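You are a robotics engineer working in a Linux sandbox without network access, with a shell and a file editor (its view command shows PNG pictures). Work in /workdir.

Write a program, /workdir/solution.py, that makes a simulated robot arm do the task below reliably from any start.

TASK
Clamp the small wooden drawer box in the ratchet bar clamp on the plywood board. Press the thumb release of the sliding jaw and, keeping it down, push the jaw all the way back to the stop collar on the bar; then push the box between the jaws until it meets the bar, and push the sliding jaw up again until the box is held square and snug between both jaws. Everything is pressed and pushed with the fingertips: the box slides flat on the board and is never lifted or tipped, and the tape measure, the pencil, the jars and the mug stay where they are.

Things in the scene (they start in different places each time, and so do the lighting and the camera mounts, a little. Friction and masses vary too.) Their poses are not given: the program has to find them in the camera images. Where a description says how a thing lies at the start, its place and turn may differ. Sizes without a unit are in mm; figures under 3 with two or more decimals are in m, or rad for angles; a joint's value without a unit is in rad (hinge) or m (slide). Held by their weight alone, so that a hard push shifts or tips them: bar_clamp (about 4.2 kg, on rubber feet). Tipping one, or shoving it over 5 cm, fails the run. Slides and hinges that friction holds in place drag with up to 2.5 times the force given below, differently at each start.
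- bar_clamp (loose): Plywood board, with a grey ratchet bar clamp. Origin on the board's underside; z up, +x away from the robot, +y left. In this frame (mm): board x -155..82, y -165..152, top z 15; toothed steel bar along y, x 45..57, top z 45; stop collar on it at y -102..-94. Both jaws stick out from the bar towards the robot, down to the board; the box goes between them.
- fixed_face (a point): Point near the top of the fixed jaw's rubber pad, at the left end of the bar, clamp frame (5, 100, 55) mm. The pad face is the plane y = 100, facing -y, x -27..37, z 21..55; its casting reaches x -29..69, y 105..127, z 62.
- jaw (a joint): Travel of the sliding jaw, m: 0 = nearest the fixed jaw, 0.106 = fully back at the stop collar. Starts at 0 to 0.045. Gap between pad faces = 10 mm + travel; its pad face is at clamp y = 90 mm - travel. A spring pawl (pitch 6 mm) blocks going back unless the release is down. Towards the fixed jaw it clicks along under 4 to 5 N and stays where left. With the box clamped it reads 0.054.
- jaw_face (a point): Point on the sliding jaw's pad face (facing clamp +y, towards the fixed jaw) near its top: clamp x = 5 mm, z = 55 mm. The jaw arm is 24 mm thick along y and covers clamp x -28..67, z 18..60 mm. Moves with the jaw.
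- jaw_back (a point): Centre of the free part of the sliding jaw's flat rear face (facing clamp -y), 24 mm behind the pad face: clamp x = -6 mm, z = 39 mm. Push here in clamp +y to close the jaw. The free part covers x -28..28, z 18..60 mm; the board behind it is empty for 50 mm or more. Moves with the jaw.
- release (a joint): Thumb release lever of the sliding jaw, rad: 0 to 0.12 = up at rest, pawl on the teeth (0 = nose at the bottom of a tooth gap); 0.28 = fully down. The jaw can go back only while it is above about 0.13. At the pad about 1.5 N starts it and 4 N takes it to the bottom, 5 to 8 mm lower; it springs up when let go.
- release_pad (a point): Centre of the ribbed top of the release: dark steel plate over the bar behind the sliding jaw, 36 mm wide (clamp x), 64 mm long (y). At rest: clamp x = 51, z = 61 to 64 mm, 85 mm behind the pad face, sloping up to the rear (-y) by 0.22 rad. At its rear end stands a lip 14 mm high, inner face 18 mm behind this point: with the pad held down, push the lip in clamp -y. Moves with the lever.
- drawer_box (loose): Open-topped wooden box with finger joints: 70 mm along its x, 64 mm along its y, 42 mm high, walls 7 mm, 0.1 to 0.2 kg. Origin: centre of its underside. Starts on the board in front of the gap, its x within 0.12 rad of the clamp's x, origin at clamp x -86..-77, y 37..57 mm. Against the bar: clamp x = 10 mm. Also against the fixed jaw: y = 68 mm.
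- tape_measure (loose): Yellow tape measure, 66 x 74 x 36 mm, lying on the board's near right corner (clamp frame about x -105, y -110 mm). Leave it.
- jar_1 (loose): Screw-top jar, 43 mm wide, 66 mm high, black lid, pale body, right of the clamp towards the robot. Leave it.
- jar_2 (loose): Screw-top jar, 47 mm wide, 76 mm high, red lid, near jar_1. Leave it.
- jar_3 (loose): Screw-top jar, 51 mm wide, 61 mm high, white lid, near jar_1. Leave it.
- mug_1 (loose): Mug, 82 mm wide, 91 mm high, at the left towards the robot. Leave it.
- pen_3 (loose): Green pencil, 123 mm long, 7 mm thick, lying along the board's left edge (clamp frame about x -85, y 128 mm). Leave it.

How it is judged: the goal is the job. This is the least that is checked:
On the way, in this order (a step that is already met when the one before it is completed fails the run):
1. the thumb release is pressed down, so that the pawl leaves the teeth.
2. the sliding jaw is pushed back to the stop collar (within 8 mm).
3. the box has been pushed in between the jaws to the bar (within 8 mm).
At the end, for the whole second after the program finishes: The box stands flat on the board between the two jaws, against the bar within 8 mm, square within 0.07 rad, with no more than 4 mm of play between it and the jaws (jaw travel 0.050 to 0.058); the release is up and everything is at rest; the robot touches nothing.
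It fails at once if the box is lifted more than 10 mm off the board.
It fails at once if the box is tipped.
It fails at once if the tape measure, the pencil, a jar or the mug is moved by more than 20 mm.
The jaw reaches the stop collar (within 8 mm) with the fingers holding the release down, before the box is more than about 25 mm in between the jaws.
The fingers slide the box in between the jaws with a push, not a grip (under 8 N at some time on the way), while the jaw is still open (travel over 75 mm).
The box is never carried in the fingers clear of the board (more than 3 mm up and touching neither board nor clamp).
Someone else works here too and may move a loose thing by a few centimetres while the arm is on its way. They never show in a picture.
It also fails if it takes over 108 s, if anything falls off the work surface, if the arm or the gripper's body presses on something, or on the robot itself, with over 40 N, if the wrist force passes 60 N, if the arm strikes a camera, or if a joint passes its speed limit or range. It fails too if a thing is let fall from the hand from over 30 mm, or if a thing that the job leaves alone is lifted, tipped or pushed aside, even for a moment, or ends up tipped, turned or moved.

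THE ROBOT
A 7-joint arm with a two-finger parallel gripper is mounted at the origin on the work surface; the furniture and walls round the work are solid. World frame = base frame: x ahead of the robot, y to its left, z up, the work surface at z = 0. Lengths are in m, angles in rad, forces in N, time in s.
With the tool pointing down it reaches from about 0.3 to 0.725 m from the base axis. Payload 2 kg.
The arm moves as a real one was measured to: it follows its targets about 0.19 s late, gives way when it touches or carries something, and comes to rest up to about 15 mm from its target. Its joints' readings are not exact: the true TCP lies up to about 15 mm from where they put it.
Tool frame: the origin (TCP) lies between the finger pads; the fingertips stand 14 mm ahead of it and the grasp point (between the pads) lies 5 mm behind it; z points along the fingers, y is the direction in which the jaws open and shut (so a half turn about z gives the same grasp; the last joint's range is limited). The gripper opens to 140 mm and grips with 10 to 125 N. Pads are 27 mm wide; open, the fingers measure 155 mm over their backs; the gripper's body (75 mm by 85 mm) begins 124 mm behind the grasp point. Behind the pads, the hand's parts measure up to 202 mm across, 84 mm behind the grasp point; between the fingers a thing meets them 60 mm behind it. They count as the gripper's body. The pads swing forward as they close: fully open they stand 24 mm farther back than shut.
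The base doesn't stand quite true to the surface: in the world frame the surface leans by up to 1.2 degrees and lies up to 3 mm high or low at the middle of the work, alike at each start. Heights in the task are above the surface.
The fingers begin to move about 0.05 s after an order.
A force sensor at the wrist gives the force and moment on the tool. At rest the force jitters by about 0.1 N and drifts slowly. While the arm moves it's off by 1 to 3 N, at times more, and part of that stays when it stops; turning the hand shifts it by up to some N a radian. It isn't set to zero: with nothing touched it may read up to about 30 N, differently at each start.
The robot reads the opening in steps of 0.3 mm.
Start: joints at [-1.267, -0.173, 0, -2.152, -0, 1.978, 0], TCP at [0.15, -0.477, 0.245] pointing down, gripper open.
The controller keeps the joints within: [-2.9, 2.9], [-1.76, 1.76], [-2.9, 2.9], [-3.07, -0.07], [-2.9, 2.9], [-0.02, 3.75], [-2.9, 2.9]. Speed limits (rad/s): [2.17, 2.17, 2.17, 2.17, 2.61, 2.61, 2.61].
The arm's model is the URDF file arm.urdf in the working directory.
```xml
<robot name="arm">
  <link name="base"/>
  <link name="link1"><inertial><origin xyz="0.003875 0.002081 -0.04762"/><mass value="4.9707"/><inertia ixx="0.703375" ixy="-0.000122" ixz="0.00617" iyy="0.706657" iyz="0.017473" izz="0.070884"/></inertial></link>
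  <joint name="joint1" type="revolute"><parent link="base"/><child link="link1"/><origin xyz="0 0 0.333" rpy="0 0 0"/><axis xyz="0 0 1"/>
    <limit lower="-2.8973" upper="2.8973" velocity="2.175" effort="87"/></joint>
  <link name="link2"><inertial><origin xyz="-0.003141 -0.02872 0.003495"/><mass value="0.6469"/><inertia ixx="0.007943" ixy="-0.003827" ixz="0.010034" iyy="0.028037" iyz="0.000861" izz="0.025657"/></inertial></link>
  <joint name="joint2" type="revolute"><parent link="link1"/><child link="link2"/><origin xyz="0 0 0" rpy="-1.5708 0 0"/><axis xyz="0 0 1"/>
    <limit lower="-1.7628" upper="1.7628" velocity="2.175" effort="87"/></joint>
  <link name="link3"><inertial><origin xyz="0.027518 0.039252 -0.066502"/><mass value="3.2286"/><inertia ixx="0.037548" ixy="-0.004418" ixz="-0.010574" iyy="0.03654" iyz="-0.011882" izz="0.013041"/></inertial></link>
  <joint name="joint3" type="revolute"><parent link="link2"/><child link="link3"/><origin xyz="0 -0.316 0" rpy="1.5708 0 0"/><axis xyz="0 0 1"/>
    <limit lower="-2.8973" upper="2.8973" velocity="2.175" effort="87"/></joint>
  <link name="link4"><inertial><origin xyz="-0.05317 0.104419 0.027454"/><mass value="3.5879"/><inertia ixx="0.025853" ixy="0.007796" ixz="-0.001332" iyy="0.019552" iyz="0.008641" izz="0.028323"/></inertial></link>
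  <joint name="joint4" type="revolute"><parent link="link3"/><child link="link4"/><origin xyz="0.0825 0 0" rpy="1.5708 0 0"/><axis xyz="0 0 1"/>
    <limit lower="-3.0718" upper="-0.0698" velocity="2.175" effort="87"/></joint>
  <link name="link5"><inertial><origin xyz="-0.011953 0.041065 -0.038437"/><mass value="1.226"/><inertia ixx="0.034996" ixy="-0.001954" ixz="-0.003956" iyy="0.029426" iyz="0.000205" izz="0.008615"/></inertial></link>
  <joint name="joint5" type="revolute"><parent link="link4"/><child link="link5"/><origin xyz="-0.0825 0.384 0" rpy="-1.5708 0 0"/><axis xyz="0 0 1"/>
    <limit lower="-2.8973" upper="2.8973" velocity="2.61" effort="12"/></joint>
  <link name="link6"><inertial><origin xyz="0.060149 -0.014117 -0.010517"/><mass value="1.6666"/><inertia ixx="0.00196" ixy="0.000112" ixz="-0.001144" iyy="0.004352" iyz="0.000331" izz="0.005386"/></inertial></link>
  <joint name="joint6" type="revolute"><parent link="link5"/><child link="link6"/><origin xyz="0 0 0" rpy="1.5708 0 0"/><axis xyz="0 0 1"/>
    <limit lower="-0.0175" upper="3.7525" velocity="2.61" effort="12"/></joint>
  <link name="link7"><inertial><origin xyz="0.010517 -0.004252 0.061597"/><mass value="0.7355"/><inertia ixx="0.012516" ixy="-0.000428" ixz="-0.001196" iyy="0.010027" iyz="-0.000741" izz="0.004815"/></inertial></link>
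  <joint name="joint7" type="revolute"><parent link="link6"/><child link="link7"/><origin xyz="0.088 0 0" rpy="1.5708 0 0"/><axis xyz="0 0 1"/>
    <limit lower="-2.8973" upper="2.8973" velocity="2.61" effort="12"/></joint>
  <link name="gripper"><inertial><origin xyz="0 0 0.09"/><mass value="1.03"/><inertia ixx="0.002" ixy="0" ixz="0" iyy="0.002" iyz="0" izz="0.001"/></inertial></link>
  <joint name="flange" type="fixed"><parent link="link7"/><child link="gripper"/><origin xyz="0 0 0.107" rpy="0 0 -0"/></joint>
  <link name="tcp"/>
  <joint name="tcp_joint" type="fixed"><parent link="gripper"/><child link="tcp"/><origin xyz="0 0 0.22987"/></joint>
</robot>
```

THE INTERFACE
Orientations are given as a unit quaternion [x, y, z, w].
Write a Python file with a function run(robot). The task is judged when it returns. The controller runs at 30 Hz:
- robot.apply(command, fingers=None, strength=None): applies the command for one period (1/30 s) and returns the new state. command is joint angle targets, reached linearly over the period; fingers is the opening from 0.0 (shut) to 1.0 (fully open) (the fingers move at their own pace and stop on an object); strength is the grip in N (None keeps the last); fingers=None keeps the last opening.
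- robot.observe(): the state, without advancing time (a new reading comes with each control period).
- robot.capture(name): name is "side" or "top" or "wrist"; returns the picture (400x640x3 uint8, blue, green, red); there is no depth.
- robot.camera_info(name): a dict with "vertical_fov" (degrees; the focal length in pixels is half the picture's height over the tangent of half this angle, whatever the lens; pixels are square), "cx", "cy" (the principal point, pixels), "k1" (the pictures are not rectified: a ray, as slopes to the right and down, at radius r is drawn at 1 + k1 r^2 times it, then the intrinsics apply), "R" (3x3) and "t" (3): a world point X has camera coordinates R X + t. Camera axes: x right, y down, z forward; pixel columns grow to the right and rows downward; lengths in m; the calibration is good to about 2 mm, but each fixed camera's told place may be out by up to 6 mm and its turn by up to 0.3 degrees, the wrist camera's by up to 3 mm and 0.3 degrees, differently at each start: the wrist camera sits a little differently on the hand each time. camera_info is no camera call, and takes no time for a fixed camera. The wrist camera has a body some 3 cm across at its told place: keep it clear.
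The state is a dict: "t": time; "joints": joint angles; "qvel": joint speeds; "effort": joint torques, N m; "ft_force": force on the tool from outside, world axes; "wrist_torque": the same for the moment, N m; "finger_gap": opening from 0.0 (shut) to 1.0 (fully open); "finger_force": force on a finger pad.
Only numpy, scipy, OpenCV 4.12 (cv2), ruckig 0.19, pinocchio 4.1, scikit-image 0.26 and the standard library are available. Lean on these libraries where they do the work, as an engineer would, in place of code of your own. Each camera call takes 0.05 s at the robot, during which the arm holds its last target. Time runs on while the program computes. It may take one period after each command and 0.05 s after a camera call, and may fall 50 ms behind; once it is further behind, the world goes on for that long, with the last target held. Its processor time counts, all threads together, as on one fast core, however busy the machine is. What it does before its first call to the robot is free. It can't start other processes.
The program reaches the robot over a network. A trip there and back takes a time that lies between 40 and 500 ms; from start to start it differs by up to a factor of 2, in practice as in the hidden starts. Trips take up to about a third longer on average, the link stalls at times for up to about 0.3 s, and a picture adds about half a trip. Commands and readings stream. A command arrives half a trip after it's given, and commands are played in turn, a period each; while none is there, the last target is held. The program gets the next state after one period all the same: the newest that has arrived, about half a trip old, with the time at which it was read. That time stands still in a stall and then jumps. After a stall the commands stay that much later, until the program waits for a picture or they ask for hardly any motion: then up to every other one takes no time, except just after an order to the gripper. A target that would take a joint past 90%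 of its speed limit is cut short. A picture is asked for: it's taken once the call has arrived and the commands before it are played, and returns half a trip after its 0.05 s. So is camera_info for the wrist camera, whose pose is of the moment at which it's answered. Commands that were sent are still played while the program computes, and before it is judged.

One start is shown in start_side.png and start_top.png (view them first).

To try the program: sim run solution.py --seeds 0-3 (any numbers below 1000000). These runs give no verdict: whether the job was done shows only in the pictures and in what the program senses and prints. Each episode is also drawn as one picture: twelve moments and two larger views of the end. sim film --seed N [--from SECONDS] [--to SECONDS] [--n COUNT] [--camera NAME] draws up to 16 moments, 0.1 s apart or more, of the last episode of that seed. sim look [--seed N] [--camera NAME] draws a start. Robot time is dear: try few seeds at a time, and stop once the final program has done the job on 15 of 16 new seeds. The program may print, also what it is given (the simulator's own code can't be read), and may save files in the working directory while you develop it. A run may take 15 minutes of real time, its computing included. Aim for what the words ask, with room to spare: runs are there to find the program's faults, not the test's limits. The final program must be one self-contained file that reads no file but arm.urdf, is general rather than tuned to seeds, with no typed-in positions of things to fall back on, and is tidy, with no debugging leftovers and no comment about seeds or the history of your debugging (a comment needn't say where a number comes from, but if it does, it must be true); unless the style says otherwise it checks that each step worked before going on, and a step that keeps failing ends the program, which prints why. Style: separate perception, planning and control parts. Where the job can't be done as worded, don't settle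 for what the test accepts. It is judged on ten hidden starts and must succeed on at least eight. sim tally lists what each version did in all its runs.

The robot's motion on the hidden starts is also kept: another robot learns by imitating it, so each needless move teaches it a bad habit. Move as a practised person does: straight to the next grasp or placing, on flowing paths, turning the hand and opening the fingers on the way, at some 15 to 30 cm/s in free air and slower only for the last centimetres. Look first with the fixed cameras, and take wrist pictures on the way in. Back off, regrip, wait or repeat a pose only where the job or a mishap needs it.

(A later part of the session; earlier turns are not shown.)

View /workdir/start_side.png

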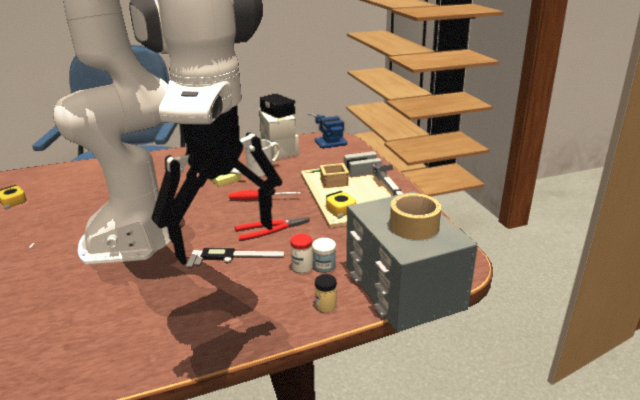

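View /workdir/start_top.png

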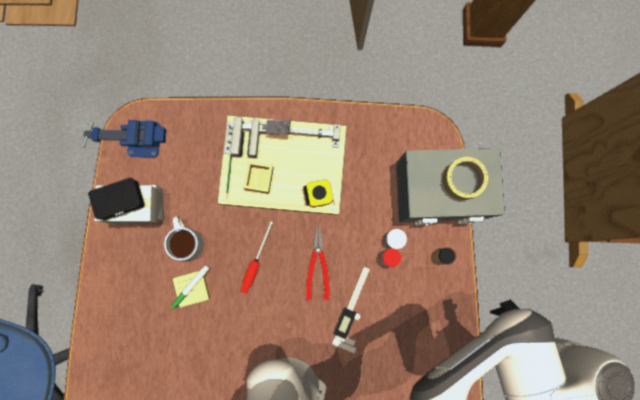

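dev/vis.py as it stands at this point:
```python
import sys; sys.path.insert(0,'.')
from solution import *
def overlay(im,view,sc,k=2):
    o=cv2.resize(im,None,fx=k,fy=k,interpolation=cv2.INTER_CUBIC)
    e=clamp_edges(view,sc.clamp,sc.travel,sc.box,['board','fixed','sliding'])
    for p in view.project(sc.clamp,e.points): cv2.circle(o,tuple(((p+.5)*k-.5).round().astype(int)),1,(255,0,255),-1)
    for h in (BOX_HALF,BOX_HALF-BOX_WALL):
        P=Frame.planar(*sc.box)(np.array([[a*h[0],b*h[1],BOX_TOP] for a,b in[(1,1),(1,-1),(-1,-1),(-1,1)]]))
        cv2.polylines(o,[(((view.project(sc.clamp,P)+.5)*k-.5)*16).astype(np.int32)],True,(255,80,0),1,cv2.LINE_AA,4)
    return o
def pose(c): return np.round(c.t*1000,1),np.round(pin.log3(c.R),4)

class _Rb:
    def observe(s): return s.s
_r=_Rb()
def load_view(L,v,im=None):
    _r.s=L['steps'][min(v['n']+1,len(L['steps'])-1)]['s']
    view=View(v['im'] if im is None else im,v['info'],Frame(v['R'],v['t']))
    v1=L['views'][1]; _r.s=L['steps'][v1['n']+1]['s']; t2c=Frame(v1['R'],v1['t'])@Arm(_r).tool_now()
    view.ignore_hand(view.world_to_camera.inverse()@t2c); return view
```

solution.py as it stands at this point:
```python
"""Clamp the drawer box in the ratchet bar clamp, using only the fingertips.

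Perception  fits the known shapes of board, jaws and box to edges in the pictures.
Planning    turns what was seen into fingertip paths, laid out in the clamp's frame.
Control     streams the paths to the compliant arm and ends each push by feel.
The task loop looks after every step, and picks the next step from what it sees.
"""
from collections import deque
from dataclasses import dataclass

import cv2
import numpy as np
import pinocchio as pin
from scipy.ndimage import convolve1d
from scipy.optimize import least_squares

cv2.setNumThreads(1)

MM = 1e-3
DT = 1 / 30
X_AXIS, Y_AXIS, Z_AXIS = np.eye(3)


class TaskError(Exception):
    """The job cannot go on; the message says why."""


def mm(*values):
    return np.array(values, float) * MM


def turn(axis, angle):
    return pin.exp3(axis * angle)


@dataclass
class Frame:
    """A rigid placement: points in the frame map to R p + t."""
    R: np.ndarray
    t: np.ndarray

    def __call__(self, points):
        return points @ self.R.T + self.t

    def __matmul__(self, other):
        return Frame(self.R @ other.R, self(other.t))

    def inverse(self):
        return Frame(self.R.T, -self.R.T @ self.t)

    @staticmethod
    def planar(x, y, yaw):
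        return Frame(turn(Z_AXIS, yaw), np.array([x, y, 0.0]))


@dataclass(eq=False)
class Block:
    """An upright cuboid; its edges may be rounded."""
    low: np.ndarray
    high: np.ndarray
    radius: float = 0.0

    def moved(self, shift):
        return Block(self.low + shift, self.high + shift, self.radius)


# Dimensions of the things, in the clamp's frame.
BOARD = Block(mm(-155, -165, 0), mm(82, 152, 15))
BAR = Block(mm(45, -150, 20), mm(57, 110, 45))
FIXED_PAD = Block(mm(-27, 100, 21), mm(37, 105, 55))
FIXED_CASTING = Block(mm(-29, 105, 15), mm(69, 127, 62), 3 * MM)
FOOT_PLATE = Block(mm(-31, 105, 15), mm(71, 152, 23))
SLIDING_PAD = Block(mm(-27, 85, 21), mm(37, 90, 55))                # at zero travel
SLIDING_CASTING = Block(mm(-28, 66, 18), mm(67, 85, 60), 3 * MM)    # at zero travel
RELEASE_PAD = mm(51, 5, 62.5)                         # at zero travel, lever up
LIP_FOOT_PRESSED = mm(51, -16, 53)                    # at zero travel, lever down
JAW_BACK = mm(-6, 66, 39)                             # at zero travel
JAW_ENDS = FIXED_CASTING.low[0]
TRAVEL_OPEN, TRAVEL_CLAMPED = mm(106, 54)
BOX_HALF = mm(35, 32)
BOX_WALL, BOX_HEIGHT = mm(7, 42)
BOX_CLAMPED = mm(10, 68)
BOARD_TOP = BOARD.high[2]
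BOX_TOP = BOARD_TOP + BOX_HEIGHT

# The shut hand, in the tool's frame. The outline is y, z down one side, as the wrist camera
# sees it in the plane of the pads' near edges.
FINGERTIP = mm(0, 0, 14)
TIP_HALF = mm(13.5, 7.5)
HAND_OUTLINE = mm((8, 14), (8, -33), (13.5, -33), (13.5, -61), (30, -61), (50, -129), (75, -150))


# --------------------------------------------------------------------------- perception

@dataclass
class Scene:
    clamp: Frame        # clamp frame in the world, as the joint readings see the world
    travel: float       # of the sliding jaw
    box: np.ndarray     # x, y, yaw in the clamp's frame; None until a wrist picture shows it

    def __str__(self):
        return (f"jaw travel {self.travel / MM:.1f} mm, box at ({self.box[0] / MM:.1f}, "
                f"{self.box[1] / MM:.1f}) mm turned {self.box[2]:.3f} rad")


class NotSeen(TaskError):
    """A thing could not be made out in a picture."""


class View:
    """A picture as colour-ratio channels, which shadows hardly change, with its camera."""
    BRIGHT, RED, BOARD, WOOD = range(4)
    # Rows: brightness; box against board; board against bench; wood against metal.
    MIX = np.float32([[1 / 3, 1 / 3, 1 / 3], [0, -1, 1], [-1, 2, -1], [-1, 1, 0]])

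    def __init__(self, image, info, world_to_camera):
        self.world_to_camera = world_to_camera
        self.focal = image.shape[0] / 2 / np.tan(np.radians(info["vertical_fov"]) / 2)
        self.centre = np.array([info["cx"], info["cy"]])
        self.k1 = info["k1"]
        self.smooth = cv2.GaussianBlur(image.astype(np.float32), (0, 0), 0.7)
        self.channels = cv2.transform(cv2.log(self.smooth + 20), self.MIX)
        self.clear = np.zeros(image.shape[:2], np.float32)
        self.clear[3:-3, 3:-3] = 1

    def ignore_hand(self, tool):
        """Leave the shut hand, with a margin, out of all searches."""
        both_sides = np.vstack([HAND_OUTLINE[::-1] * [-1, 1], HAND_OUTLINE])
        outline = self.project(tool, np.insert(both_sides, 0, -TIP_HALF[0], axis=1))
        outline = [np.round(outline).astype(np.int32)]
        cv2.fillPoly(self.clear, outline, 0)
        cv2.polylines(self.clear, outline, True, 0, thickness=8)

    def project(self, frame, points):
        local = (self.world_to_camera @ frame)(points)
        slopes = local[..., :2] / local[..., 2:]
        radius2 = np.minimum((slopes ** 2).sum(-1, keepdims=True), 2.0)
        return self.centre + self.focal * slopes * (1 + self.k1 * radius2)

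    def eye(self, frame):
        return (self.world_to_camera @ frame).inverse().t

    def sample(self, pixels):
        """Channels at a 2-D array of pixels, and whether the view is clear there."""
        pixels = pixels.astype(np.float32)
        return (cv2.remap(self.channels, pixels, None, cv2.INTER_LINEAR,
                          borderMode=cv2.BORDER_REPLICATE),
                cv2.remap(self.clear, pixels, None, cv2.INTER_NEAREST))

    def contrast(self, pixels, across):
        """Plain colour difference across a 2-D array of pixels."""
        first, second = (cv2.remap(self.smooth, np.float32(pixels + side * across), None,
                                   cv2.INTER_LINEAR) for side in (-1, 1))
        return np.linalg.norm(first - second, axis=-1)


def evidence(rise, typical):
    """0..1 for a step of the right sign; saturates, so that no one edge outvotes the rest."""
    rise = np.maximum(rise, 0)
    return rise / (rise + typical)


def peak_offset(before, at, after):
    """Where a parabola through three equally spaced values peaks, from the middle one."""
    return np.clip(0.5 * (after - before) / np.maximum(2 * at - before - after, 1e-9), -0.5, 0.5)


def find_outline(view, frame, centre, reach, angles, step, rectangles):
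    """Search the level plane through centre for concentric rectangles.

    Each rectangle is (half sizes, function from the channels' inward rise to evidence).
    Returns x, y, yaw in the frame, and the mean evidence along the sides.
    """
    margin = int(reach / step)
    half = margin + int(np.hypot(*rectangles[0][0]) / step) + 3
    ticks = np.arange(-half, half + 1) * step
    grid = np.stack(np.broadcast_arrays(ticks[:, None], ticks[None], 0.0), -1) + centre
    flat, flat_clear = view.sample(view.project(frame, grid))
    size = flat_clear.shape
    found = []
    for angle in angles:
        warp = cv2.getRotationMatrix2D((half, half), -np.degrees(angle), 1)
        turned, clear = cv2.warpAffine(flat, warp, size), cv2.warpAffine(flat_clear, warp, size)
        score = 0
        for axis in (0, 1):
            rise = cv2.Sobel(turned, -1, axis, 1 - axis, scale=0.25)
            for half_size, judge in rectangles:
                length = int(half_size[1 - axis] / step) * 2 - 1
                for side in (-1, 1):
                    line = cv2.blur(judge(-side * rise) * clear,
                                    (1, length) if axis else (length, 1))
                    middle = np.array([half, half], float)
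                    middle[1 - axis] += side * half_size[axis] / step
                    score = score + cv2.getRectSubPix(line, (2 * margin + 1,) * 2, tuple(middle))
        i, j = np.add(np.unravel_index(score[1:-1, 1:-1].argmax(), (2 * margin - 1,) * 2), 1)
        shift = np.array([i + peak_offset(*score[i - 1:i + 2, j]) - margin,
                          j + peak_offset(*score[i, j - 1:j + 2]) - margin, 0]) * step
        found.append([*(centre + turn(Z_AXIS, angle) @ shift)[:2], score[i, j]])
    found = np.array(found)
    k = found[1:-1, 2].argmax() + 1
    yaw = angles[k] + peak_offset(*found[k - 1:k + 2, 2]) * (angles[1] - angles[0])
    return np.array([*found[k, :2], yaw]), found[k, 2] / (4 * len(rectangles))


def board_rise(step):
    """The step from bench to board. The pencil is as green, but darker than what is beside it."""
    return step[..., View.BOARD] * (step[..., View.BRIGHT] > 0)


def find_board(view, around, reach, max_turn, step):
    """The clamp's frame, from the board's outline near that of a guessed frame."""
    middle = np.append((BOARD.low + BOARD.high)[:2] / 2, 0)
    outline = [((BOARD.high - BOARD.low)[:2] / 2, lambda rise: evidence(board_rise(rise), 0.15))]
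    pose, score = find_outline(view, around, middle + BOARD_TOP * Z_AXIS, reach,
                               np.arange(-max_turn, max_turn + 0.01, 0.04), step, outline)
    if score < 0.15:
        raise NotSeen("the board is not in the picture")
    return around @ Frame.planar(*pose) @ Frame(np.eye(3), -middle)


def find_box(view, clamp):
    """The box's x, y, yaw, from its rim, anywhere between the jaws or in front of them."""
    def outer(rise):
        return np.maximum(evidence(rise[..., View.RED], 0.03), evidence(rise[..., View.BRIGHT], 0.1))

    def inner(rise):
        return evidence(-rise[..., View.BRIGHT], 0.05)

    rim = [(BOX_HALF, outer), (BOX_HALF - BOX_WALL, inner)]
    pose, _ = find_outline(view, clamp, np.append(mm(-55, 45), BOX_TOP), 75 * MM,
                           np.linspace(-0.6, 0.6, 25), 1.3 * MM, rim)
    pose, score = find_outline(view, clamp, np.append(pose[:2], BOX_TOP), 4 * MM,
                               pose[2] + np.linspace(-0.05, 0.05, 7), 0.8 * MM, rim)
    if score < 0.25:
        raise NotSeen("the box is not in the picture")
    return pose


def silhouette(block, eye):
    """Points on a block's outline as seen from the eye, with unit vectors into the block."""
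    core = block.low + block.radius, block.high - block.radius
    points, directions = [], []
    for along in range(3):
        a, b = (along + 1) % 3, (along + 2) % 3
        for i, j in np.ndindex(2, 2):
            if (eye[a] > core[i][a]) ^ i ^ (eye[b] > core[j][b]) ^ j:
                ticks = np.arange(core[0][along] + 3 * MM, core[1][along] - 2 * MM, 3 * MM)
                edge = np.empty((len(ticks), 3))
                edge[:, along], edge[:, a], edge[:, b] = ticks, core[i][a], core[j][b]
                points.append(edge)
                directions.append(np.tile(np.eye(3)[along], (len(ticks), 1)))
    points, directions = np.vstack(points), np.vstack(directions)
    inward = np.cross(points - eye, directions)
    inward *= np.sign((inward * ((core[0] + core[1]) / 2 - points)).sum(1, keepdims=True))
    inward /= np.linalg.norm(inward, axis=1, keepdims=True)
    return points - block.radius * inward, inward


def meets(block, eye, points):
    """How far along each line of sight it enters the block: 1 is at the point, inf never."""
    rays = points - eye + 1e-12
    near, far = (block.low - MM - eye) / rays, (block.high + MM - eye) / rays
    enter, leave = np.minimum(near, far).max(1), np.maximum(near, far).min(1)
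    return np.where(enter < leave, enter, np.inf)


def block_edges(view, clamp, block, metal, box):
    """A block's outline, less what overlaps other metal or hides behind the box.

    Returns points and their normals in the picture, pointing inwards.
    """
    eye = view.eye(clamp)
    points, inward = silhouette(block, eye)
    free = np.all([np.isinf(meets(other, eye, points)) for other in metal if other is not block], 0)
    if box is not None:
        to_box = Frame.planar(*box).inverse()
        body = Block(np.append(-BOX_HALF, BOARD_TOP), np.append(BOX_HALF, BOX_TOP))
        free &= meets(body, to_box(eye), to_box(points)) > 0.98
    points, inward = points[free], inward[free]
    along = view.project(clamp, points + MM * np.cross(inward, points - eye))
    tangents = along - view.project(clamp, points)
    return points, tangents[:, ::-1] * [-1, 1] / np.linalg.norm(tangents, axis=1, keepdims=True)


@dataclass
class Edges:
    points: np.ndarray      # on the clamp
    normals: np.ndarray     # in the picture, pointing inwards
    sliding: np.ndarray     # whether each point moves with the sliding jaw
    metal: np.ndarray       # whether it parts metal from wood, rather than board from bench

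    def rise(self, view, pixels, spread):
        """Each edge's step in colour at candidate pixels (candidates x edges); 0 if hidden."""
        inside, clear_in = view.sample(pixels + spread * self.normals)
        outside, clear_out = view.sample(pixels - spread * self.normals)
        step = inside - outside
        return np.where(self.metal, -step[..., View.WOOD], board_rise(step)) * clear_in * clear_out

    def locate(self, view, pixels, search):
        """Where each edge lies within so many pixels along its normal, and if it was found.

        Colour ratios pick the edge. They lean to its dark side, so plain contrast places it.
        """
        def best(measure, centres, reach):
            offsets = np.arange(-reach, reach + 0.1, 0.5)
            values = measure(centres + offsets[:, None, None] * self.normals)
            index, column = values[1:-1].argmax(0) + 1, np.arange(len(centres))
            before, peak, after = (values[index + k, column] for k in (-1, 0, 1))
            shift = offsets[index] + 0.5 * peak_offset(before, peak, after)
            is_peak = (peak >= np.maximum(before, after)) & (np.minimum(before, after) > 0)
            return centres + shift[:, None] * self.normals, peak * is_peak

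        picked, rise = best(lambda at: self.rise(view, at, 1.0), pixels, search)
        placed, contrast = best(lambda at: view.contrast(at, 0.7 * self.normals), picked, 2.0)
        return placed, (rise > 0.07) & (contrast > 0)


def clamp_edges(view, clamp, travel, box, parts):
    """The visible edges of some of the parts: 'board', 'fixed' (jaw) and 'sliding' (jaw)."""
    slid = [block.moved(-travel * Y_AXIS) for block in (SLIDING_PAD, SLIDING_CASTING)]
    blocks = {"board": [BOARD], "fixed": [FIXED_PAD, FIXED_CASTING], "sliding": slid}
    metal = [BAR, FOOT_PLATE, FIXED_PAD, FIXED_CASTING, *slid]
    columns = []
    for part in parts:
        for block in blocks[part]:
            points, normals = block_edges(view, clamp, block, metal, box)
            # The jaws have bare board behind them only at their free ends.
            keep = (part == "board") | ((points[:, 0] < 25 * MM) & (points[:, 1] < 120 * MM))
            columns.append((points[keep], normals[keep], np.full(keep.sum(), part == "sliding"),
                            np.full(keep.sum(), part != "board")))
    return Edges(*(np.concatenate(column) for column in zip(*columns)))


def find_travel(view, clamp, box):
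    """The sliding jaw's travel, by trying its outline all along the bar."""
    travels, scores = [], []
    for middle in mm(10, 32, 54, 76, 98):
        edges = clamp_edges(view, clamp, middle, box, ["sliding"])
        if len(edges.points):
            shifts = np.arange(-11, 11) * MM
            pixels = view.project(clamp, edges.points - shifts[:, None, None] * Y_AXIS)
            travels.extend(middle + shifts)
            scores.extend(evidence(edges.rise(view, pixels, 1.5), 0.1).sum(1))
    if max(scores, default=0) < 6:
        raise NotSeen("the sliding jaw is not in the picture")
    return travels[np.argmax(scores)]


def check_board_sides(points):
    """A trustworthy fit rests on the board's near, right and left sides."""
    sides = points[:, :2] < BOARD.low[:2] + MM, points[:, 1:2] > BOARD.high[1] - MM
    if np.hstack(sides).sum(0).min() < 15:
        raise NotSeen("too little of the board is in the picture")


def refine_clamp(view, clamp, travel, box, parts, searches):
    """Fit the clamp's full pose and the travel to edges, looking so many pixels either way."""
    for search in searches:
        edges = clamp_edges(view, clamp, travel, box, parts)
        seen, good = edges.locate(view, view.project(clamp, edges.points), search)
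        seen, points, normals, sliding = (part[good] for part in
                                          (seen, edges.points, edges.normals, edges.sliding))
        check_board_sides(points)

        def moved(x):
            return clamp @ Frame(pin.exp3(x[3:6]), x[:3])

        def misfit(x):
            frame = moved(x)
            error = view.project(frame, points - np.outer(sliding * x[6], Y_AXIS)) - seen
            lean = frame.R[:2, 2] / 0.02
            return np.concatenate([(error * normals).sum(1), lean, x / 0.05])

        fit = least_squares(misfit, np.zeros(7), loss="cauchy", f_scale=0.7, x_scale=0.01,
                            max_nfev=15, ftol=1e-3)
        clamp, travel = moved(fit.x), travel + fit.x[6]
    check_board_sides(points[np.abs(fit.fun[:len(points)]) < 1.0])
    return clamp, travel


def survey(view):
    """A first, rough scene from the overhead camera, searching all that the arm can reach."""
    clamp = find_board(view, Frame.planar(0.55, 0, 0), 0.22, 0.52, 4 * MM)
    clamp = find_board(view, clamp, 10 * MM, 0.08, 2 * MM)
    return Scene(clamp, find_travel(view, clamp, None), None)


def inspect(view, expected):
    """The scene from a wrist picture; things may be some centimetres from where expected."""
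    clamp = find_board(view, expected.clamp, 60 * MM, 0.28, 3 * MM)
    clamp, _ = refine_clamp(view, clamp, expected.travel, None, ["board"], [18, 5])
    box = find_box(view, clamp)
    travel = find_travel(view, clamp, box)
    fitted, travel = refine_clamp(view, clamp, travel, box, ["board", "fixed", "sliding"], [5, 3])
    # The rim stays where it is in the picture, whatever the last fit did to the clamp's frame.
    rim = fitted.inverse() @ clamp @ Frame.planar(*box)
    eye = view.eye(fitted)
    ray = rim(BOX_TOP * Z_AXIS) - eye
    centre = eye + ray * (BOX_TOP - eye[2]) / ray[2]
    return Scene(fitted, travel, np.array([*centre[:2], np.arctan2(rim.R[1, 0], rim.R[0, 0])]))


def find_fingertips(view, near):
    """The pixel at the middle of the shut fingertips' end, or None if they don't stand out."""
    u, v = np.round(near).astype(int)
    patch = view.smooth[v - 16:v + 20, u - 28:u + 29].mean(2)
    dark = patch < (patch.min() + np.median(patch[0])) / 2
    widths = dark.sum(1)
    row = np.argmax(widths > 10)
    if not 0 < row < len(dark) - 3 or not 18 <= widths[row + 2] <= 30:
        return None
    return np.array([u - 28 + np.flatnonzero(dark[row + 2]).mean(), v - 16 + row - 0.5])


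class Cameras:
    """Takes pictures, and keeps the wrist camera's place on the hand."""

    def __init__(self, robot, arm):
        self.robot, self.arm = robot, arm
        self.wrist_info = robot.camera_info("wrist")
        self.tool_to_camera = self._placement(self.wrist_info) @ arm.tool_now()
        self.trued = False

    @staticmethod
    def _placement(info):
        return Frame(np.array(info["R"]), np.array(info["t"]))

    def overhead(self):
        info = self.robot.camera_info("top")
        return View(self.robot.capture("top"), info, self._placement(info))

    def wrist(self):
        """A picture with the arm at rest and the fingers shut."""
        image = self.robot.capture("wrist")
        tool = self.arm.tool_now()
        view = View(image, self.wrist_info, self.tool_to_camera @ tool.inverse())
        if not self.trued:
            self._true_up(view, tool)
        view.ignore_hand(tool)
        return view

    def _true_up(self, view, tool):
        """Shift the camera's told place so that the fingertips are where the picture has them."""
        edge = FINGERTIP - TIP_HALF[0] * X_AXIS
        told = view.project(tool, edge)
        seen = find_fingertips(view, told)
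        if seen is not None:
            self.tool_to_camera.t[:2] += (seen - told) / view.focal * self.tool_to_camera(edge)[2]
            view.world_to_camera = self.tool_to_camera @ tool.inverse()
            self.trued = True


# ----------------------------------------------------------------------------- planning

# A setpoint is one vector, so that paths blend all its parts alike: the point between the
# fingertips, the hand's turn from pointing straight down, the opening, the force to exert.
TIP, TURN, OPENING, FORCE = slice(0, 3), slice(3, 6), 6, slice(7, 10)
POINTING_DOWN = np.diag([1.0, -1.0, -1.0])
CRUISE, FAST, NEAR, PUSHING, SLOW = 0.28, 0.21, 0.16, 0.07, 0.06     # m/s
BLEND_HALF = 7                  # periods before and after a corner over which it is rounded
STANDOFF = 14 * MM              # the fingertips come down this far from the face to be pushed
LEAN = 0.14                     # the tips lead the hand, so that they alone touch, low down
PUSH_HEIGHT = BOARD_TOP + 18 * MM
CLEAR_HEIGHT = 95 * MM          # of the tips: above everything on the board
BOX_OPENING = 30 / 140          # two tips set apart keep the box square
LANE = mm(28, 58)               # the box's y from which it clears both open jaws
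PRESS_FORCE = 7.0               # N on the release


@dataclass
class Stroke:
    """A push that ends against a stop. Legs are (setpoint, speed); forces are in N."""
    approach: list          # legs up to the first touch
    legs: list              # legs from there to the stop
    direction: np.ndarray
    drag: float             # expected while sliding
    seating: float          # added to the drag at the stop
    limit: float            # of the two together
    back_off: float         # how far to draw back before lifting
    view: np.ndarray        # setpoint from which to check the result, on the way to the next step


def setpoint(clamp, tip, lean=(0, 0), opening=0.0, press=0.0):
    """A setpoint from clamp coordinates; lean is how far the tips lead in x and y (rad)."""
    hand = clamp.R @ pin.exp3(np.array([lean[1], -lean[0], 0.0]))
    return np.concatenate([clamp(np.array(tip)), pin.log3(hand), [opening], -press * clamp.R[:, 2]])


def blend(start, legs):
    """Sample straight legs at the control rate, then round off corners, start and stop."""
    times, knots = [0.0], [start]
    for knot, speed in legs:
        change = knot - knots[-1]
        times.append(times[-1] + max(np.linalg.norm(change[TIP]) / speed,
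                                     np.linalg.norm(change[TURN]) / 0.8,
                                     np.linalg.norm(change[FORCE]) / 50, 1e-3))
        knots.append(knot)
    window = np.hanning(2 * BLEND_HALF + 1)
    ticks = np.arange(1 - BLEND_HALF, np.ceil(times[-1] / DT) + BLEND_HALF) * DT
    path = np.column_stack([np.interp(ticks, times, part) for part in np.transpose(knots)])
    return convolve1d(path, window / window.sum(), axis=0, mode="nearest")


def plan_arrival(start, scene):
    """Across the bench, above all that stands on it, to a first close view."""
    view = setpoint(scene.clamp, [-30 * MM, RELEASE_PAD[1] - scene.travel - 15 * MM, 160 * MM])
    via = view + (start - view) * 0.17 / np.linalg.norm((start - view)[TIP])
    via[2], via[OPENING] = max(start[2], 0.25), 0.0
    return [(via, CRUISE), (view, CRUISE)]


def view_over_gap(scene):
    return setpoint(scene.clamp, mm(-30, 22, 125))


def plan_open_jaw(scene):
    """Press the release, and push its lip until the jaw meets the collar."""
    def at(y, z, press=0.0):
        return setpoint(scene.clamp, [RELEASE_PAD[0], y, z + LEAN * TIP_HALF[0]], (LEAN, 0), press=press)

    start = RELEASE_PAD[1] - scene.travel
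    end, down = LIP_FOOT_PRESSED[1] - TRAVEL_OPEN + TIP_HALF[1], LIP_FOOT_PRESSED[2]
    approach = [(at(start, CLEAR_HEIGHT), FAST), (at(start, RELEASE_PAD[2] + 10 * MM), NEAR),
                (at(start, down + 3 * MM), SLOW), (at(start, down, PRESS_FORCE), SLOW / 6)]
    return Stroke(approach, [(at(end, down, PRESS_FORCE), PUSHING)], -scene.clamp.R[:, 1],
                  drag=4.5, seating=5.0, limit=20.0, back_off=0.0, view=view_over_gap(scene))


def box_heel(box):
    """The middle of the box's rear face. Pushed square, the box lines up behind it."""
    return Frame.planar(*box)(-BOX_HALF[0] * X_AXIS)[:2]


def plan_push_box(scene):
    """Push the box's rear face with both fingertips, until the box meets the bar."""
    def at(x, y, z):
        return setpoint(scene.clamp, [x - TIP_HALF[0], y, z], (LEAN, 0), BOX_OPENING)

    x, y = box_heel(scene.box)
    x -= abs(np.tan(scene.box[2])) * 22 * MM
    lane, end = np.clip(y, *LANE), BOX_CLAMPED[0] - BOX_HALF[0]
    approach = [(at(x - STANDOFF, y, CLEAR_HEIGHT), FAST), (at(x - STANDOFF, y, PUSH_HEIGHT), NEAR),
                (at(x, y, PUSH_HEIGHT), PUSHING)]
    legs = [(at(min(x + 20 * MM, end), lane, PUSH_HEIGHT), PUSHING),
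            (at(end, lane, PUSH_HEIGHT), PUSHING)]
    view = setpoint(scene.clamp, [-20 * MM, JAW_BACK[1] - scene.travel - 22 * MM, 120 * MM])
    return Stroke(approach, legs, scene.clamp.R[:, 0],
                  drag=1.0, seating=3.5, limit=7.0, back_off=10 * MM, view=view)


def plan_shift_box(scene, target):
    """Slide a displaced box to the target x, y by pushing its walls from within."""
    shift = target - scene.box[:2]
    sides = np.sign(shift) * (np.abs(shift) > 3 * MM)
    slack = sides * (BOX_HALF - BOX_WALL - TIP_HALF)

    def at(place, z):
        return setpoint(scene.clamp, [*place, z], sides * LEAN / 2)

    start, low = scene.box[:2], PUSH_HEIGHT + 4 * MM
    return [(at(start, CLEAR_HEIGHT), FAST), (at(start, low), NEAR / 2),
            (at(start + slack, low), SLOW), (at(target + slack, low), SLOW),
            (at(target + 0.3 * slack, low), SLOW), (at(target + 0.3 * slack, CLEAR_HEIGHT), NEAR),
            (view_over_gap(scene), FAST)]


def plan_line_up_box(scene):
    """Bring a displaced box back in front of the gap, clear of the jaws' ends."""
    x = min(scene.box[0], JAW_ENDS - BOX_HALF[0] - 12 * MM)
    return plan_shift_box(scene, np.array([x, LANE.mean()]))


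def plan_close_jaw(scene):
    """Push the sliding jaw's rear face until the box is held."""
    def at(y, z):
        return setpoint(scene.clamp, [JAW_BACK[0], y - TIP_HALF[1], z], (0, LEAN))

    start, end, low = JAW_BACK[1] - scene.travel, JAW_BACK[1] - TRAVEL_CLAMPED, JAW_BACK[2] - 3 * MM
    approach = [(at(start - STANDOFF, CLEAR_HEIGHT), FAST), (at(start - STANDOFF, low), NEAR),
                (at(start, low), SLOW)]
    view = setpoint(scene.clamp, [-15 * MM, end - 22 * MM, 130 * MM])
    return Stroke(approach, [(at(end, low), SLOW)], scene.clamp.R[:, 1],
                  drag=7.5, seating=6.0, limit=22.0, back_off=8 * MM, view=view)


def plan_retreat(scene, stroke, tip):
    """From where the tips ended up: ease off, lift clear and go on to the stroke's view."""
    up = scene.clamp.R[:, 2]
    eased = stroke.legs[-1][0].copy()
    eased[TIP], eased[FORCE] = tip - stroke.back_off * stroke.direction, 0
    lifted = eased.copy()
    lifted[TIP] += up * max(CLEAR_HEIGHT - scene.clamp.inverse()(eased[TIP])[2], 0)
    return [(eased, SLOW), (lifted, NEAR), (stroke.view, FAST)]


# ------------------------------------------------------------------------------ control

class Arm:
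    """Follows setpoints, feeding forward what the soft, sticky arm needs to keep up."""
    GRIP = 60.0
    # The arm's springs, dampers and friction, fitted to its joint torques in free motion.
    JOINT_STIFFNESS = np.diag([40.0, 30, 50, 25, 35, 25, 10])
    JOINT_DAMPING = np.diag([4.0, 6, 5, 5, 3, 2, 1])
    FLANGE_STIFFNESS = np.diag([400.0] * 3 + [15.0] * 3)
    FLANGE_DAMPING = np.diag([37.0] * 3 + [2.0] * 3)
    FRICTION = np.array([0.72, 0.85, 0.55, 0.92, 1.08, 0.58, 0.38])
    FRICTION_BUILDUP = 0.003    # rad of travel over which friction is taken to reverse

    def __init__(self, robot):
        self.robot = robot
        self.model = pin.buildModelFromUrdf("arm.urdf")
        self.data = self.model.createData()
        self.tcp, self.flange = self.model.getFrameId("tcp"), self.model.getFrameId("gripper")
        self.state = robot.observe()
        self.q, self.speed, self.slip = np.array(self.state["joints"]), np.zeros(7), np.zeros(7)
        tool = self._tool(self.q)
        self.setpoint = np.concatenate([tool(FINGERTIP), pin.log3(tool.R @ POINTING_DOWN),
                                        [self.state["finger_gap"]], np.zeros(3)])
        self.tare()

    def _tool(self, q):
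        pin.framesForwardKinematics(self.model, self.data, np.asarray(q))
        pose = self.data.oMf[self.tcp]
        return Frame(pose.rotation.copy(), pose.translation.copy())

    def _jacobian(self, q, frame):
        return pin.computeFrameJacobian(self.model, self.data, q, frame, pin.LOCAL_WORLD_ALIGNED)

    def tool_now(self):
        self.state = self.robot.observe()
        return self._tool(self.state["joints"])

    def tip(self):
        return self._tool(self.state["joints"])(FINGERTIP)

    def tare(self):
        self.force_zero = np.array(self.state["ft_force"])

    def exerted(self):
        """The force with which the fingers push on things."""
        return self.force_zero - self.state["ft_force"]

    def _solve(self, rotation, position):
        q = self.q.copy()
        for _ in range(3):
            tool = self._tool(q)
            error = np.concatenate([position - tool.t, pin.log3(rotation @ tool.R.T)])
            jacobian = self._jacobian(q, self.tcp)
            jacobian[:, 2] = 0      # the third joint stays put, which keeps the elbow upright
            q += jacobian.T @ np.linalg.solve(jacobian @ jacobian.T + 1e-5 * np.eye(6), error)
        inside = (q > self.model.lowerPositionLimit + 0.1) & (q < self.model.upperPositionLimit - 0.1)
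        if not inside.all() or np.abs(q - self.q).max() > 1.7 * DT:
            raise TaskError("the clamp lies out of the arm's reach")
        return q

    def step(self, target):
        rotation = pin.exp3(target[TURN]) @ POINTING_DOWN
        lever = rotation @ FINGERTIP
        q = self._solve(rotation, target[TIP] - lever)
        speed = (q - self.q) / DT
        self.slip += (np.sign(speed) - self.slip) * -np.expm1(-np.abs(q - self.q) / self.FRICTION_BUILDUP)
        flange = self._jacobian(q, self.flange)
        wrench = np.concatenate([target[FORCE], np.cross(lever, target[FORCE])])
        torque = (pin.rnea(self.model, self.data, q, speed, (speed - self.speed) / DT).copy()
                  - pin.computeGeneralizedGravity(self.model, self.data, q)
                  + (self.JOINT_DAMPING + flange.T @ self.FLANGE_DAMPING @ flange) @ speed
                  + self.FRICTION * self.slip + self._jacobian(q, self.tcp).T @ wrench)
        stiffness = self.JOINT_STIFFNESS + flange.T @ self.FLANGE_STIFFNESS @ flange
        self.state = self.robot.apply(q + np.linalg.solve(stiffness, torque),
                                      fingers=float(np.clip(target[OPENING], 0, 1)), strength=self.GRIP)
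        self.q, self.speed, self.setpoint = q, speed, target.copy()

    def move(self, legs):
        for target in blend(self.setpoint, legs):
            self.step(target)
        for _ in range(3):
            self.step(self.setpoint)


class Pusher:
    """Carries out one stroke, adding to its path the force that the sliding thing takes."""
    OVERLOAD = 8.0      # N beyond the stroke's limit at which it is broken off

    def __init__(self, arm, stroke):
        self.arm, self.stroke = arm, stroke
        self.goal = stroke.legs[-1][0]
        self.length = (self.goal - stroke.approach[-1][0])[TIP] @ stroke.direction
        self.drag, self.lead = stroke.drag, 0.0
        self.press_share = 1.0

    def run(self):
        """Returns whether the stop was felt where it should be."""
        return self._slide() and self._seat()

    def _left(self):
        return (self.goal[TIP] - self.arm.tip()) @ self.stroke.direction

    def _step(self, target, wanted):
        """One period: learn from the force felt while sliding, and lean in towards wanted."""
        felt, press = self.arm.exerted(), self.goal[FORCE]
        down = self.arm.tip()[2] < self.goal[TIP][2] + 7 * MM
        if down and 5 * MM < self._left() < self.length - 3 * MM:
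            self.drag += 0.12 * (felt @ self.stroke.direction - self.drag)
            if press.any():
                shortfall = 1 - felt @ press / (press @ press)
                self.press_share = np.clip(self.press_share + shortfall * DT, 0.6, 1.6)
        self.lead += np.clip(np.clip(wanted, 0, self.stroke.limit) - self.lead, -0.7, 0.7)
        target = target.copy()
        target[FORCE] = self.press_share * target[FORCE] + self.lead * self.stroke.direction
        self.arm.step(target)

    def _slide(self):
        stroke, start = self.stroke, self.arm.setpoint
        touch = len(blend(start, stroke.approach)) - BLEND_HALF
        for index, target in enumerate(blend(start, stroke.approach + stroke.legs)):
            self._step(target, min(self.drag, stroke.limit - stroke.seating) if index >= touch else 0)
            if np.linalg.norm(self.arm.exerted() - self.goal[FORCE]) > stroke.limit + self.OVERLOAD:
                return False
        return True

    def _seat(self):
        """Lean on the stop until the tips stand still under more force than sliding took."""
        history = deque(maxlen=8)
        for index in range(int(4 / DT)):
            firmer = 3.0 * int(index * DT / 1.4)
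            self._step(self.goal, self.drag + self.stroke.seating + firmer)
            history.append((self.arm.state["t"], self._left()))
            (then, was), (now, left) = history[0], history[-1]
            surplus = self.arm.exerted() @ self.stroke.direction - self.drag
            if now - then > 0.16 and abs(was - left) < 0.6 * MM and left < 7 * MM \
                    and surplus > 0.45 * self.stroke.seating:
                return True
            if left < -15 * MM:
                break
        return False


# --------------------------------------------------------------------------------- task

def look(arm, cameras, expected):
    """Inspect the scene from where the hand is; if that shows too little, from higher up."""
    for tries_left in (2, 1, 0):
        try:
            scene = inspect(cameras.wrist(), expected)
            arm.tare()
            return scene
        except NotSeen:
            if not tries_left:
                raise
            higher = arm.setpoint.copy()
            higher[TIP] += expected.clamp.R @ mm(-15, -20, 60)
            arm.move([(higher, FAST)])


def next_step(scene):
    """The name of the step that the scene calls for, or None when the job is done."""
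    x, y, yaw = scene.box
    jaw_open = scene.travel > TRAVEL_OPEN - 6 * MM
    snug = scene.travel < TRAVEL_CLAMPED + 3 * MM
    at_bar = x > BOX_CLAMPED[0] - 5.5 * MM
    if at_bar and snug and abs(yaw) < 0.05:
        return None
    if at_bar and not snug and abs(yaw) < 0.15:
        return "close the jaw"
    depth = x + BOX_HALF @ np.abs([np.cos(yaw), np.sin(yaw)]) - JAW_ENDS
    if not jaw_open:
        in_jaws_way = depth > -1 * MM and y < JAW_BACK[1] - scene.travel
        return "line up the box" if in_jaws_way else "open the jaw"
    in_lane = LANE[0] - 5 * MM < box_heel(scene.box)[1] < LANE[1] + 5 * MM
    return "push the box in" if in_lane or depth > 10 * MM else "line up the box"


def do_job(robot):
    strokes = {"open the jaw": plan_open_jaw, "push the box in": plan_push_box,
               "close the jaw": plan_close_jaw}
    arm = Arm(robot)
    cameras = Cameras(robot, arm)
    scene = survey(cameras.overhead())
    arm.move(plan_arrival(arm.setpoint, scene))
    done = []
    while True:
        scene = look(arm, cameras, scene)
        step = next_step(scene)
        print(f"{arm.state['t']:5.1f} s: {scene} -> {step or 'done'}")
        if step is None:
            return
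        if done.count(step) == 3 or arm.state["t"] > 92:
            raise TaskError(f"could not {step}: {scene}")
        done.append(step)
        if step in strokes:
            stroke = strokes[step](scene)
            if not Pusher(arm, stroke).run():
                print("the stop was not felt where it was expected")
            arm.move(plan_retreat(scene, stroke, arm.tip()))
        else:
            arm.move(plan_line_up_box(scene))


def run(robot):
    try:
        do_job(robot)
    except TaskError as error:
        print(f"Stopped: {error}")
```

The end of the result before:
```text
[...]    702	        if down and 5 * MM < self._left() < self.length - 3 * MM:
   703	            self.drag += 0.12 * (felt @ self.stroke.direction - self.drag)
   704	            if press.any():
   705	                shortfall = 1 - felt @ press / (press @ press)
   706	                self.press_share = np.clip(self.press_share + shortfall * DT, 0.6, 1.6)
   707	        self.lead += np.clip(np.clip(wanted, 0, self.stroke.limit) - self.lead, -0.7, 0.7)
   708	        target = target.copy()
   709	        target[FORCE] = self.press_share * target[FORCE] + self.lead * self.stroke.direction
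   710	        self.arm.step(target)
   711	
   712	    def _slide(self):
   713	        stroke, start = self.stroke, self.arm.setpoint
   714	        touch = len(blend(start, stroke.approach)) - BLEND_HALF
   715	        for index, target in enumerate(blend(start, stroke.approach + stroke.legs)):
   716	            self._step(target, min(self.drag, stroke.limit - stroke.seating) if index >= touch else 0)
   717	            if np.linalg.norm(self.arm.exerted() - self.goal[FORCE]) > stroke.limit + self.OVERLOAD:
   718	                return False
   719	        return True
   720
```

```bash
cd /workdir; python3 - <<'EOF'
s=open('solution.py').read()
def rep(a,b):
    global s
    assert s.count(a)==1,a
    s=s.replace(a,b)
rep('''        return setpoint(scene.clamp, [RELEASE_PAD[0], y, z + LEAN * TIP_HALF[0]], (LEAN, 0), press=press)
''','''        tip = [RELEASE_PAD[0], y, z + LEAN * TIP_HALF[0]]
        return setpoint(scene.clamp, tip, (LEAN, 0), press=press)
''')
rep("(at(start, down, PRESS_FORCE), SLOW / 6)]","(at(start - 8 * MM, down, PRESS_FORCE), SLOW / 2)]")
rep("0.6, 1.6)","0.75, 1.6)")
rep("PRESS_FORCE = 7.0 ","PRESS_FORCE = 7.5 ")
rep('''        self.slip += (np.sign(speed) - self.slip) * -np.expm1(-np.abs(q - self.q) / self.FRICTION_BUILDUP)
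''','''        acceleration = np.clip((speed - self.speed) / DT, -8, 8)
        buildup = 1 - np.exp(-np.abs(q - self.q) / self.FRICTION_BUILDUP)
        self.slip += buildup * (np.sign(speed) - self.slip)
''')
rep("q, speed, (speed - self.speed) / DT).copy()","q, speed, acceleration).copy()")
rep('''        self.state = self.robot.apply(q + np.linalg.solve(stiffness, torque),
                                      fingers=float(np.clip(target[OPENING], 0, 1)), strength=self.GRIP)
''','''        command = q + np.linalg.solve(stiffness, torque)
        opening = float(np.clip(target[OPENING], 0, 1))
        self.state = self.robot.apply(command, fingers=opening, strength=self.GRIP)
''')
rep('''        inside = (q > self.model.lowerPositionLimit + 0.1) & (q < self.model.upperPositionLimit - 0.1)
        if not inside.all() or np.abs(q - self.q).max() > 1.7 * DT:
''','''        room = np.minimum(q - self.model.lowerPositionLimit, self.model.upperPositionLimit - q)
        if room.min() < 0.1 or np.any(np.abs(q - self.q) > 0.9 * self.model.velocityLimit * DT):
''')
rep('''    def move(self, legs):
''','''    def move(self, legs):
        """Follow the legs through free air, and come to rest."""
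''')
rep("    def step(self, target):\n",'''    def step(self, target):
        """One period: set the joint targets off so that the springs give the torque needed."""
''')
rep("JAW_BACK[1] - TRAVEL_CLAMPED, JAW_BACK[2] - 3 * MM\n","JAW_BACK[1] - TRAVEL_CLAMPED\n    low = JAW_BACK[2] - 3 * MM\n")
rep("start, end, low = JAW_BACK[1]","start, end = JAW_BACK[1]")
rep("The task loop looks after every step, and picks","The task loop takes a picture after every step, and picks")
rep('''    return convolve1d(path''','''    return convolve1d(path''')
rep('''            if now - then > 0.16 and abs(was - left) < 0.6 * MM and left < 7 * MM \\
                    and surplus > 0.45 * self.stroke.seating:
''','''            still = now - then > 0.16 and abs(was - left) < 0.6 * MM
            if still and left < 7 * MM and surplus > 0.45 * self.stroke.seating:
''')
rep("(half sizes, function from","(half sizes, function from")
rep("lean = frame.R[:2, 2] / 0.02\n            return np.concatenate([(error * normals).sum(1), lean, x / 0.05])","priors = frame.R[:2, 2] / 0.02, x / 0.05    # nearly level, and near the guess\n            return np.concatenate([(error * normals).sum(1), *priors])")
open('solution.py','w').write(s)
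EOF
awk 'length>100{print FILENAME": "FNR": "length}' solution.py
cat > dev/dry.py <<'EOF'
from vis import *
import itertools
class R:
    def __init__(s): s.s=dict(t=0,joints=np.array([-1.267,-.173,0,-2.152,0,1.978,0]),finger_gap=1.,ft_force=np.zeros(3)); s.C=[]
    def observe(s): return s.s
    def apply(s,c,**k): s.C.append(c); return s.s
for x,y,yaw in itertools.product([.53,.62,.71],[-.08,.18],[-.3,.3]):
    r=R(); a=Arm(r); c=Frame.planar(x,y,yaw); sc=Scene(c,.0,np.array([-.086,.057,.1]))
    try:
        a.move(plan_arrival(a.setpoint,sc))
        for p in (plan_open_jaw,plan_push_box,plan_close_jaw):
            st=p(sc); a.move(st.approach+st.legs); a.move(plan_retreat(sc,st,a.setpoint[:3])); sc.travel=.106
        C=np.array(r.C); print(x,y,yaw,np.round(abs(np.diff(C,axis=0)).max(0)*30,2),'q4',C[:,3].min().round(2),C[:,3].max().round(2),'q6',C[:,5].max().round(2))
    except TaskError as e: print(x,y,yaw,e,len(r.C))
EOF
python3 dev/dry.py
```

```text
solution.py: 224: 101
solution.py: 723: 102
0.53 -0.08 -0.3 [0.66 1.21 0.11 1.17 0.97 0.7  1.  ] q4 -2.85 -2.15 q6 2.77
0.53 -0.08 0.3 [0.61 1.34 0.11 1.21 0.77 0.97 0.69] q4 -2.91 -1.98 q6 2.75
0.53 0.18 -0.3 [0.79 0.86 0.12 0.99 0.94 0.94 1.01] q4 -2.55 -2.11 q6 2.64
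0.53 0.18 0.3 [0.77 1.12 0.11 1.26 0.93 0.68 0.91] q4 -2.82 -2.1 q6 2.78
0.62 -0.08 -0.3 [0.62 0.89 0.12 1.33 0.9  0.76 0.87] q4 -2.58 -1.85 q6 2.72
0.62 -0.08 0.3 [0.61 1.01 0.11 1.38 0.75 1.09 0.59] q4 -2.65 -1.59 q6 2.73
0.62 0.18 -0.3 [0.72 0.75 0.12 1.13 0.87 0.9  0.88] q4 -2.47 -1.75 q6 2.58
0.62 0.18 0.3 [0.71 0.95 0.12 1.47 0.85 0.83 0.75] q4 -2.57 -1.73 q6 2.73
0.71 -0.08 -0.3 [0.6  1.   0.13 1.7  0.82 0.96 0.7 ] q4 -2.28 -1.4 q6 2.63
0.71 -0.08 0.3 [0.59 1.22 0.12 1.73 0.72 1.03 0.45] q4 -2.37 -1.02 q6 2.65
0.71 0.18 -0.3 [0.67 0.86 0.13 1.53 0.78 0.91 0.72] q4 -2.41 -1.27 q6 2.49
0.71 0.18 0.3 [0.67 1.12 0.13 1.91 0.76 1.05 0.56] q4 -2.39 -1.21 q6 2.65
```

```bash
cd /workdir; python3 - <<'EOF'
s=open('solution.py').read()
def rep(a,b):
    global s
    assert s.count(a)==1,a
    s=s.replace(a,b)
rep('''        return np.maximum(evidence(rise[..., View.RED], 0.03), evidence(rise[..., View.BRIGHT], 0.1))
''','''        redder, brighter = rise[..., View.RED], rise[..., View.BRIGHT]
        return np.maximum(evidence(redder, 0.03), evidence(brighter, 0.1))
''')
rep('''            self._step(target, min(self.drag, stroke.limit - stroke.seating) if index >= touch else 0)
''','''            sliding_force = min(self.drag, stroke.limit - stroke.seating)
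            self._step(target, sliding_force if index >= touch else 0)
''')
open('solution.py','w').write(s)
EOF
sim run solution.py --seeds 100-105
```

```text
seed 100: ran (23.58 s, 0.42 s of it while the program computed)
  peaks (forces smoothed over 0.04 s; joint_speed as a share of its limit): {'wrist_N': 14.66, 'joint_speed': 0.51}
  printed:
      4.5 s: jaw travel 10.8 mm, box at (-82.0, 38.9) mm turned -0.010 rad -> open the jaw
     10.8 s: jaw travel 106.5 mm, box at (-82.2, 38.3) mm turned -0.014 rad -> push the box in
     16.8 s: jaw travel 106.9 mm, box at (9.9, 37.7) mm turned 0.000 rad -> close the jaw
     22.0 s: jaw travel 53.8 mm, box at (9.5, 68.2) mm turned 0.001 rad -> done
seed 101: ran (22.79 s, 0.39 s of it while the program computed)
  peaks (forces smoothed over 0.04 s; joint_speed as a share of its limit): {'wrist_N': 12.81, 'joint_speed': 0.47}
  printed:
      4.2 s: jaw travel 22.5 mm, box at (-82.3, 54.3) mm turned -0.058 rad -> open the jaw
     10.4 s: jaw travel 106.8 mm, box at (-82.3, 54.6) mm turned -0.058 rad -> push the box in
     16.3 s: jaw travel 106.1 mm, box at (9.6, 57.2) mm turned 0.003 rad -> close the jaw
     21.2 s: jaw travel 54.1 mm, box at (9.6, 68.2) mm turned 0.004 rad -> done
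seed 102: ran (22.33 s, 0.42 s of it while the program computed)
  peaks (forces smoothed over 0.04 s; joint_speed as a share of its limit): {'wrist_N': 13.63, 'joint_speed': 0.5}
  printed:
      3.9 s: jaw travel 26.5 mm, box at (-85.7, 36.5) mm turned 0.097 rad -> open the jaw
      9.7 s: jaw travel 106.8 mm, box at (-85.3, 36.9) mm turned 0.097 rad -> push the box in
     15.8 s: jaw travel 107.9 mm, box at (9.8, 35.3) mm turned 0.001 rad -> close the jaw
     20.8 s: jaw travel 54.7 mm, box at (9.8, 67.6) mm turned 0.001 rad -> done
seed 103: ran (23.85 s, 0.39 s of it while the program computed)
  peaks (forces smoothed over 0.04 s; joint_speed as a share of its limit): {'wrist_N': 14.84, 'joint_speed': 0.48}
  printed:
      4.4 s: jaw travel 29.4 mm, box at (-83.0, 37.4) mm turned 0.004 rad -> open the jaw
     10.9 s: jaw travel 106.8 mm, box at (-83.0, 36.8) mm turned 0.001 rad -> push the box in
     16.9 s: jaw travel 106.8 mm, box at (9.8, 36.6) mm turned -0.001 rad -> close the jaw
     22.2 s: jaw travel 54.1 mm, box at (9.7, 68.2) mm turned -0.003 rad -> done
seed 104: ran (23.42 s, 0.42 s of it while the program computed)
  peaks (forces smoothed over 0.04 s; joint_speed as a share of its limit): {'wrist_N': 12.8, 'joint_speed': 0.48}
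  printed:
      4.2 s: jaw travel 39.3 mm, box at (-79.2, 51.7) mm turned -0.054 rad -> open the jaw
     10.4 s: jaw travel 106.3 mm, box at (-79.6, 51.0) mm turned -0.065 rad -> push the box in
     16.5 s: jaw travel 106.2 mm, box at (10.0, 54.0) mm turned 0.000 rad -> close the jaw
     21.8 s: jaw travel 54.5 mm, box at (10.0, 67.9) mm turned -0.004 rad -> done
seed 105: ran (23.49 s, 0.42 s of it while the program computed)
  peaks (forces smoothed over 0.04 s; joint_speed as a share of its limit): {'wrist_N': 15.53, 'joint_speed': 0.49}
  printed:
      4.3 s: jaw travel 20.0 mm, box at (-81.9, 50.0) mm turned 0.095 rad -> open the jaw
     10.4 s: jaw travel 107.0 mm, box at (-81.9, 49.3) mm turned 0.102 rad -> push the box in
     16.7 s: jaw travel 107.7 mm, box at (9.8, 45.6) mm turned -0.001 rad -> close the jaw
     21.9 s: jaw travel 54.3 mm, box at (9.5, 68.0) mm turned -0.002 rad -> done
seed 100 drawn, picture: /workdir/pics/film_14_100.png
seed 101 drawn, picture: /workdir/pics/film_14_101.png
seed 102 drawn, picture: /workdir/pics/film_14_102.png
seed 103 drawn, picture: /workdir/pics/film_14_103.png
seed 104 drawn, picture: /workdir/pics/film_14_104.png
seed 105 drawn, picture: /workdir/pics/film_14_105.png
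6 run
```

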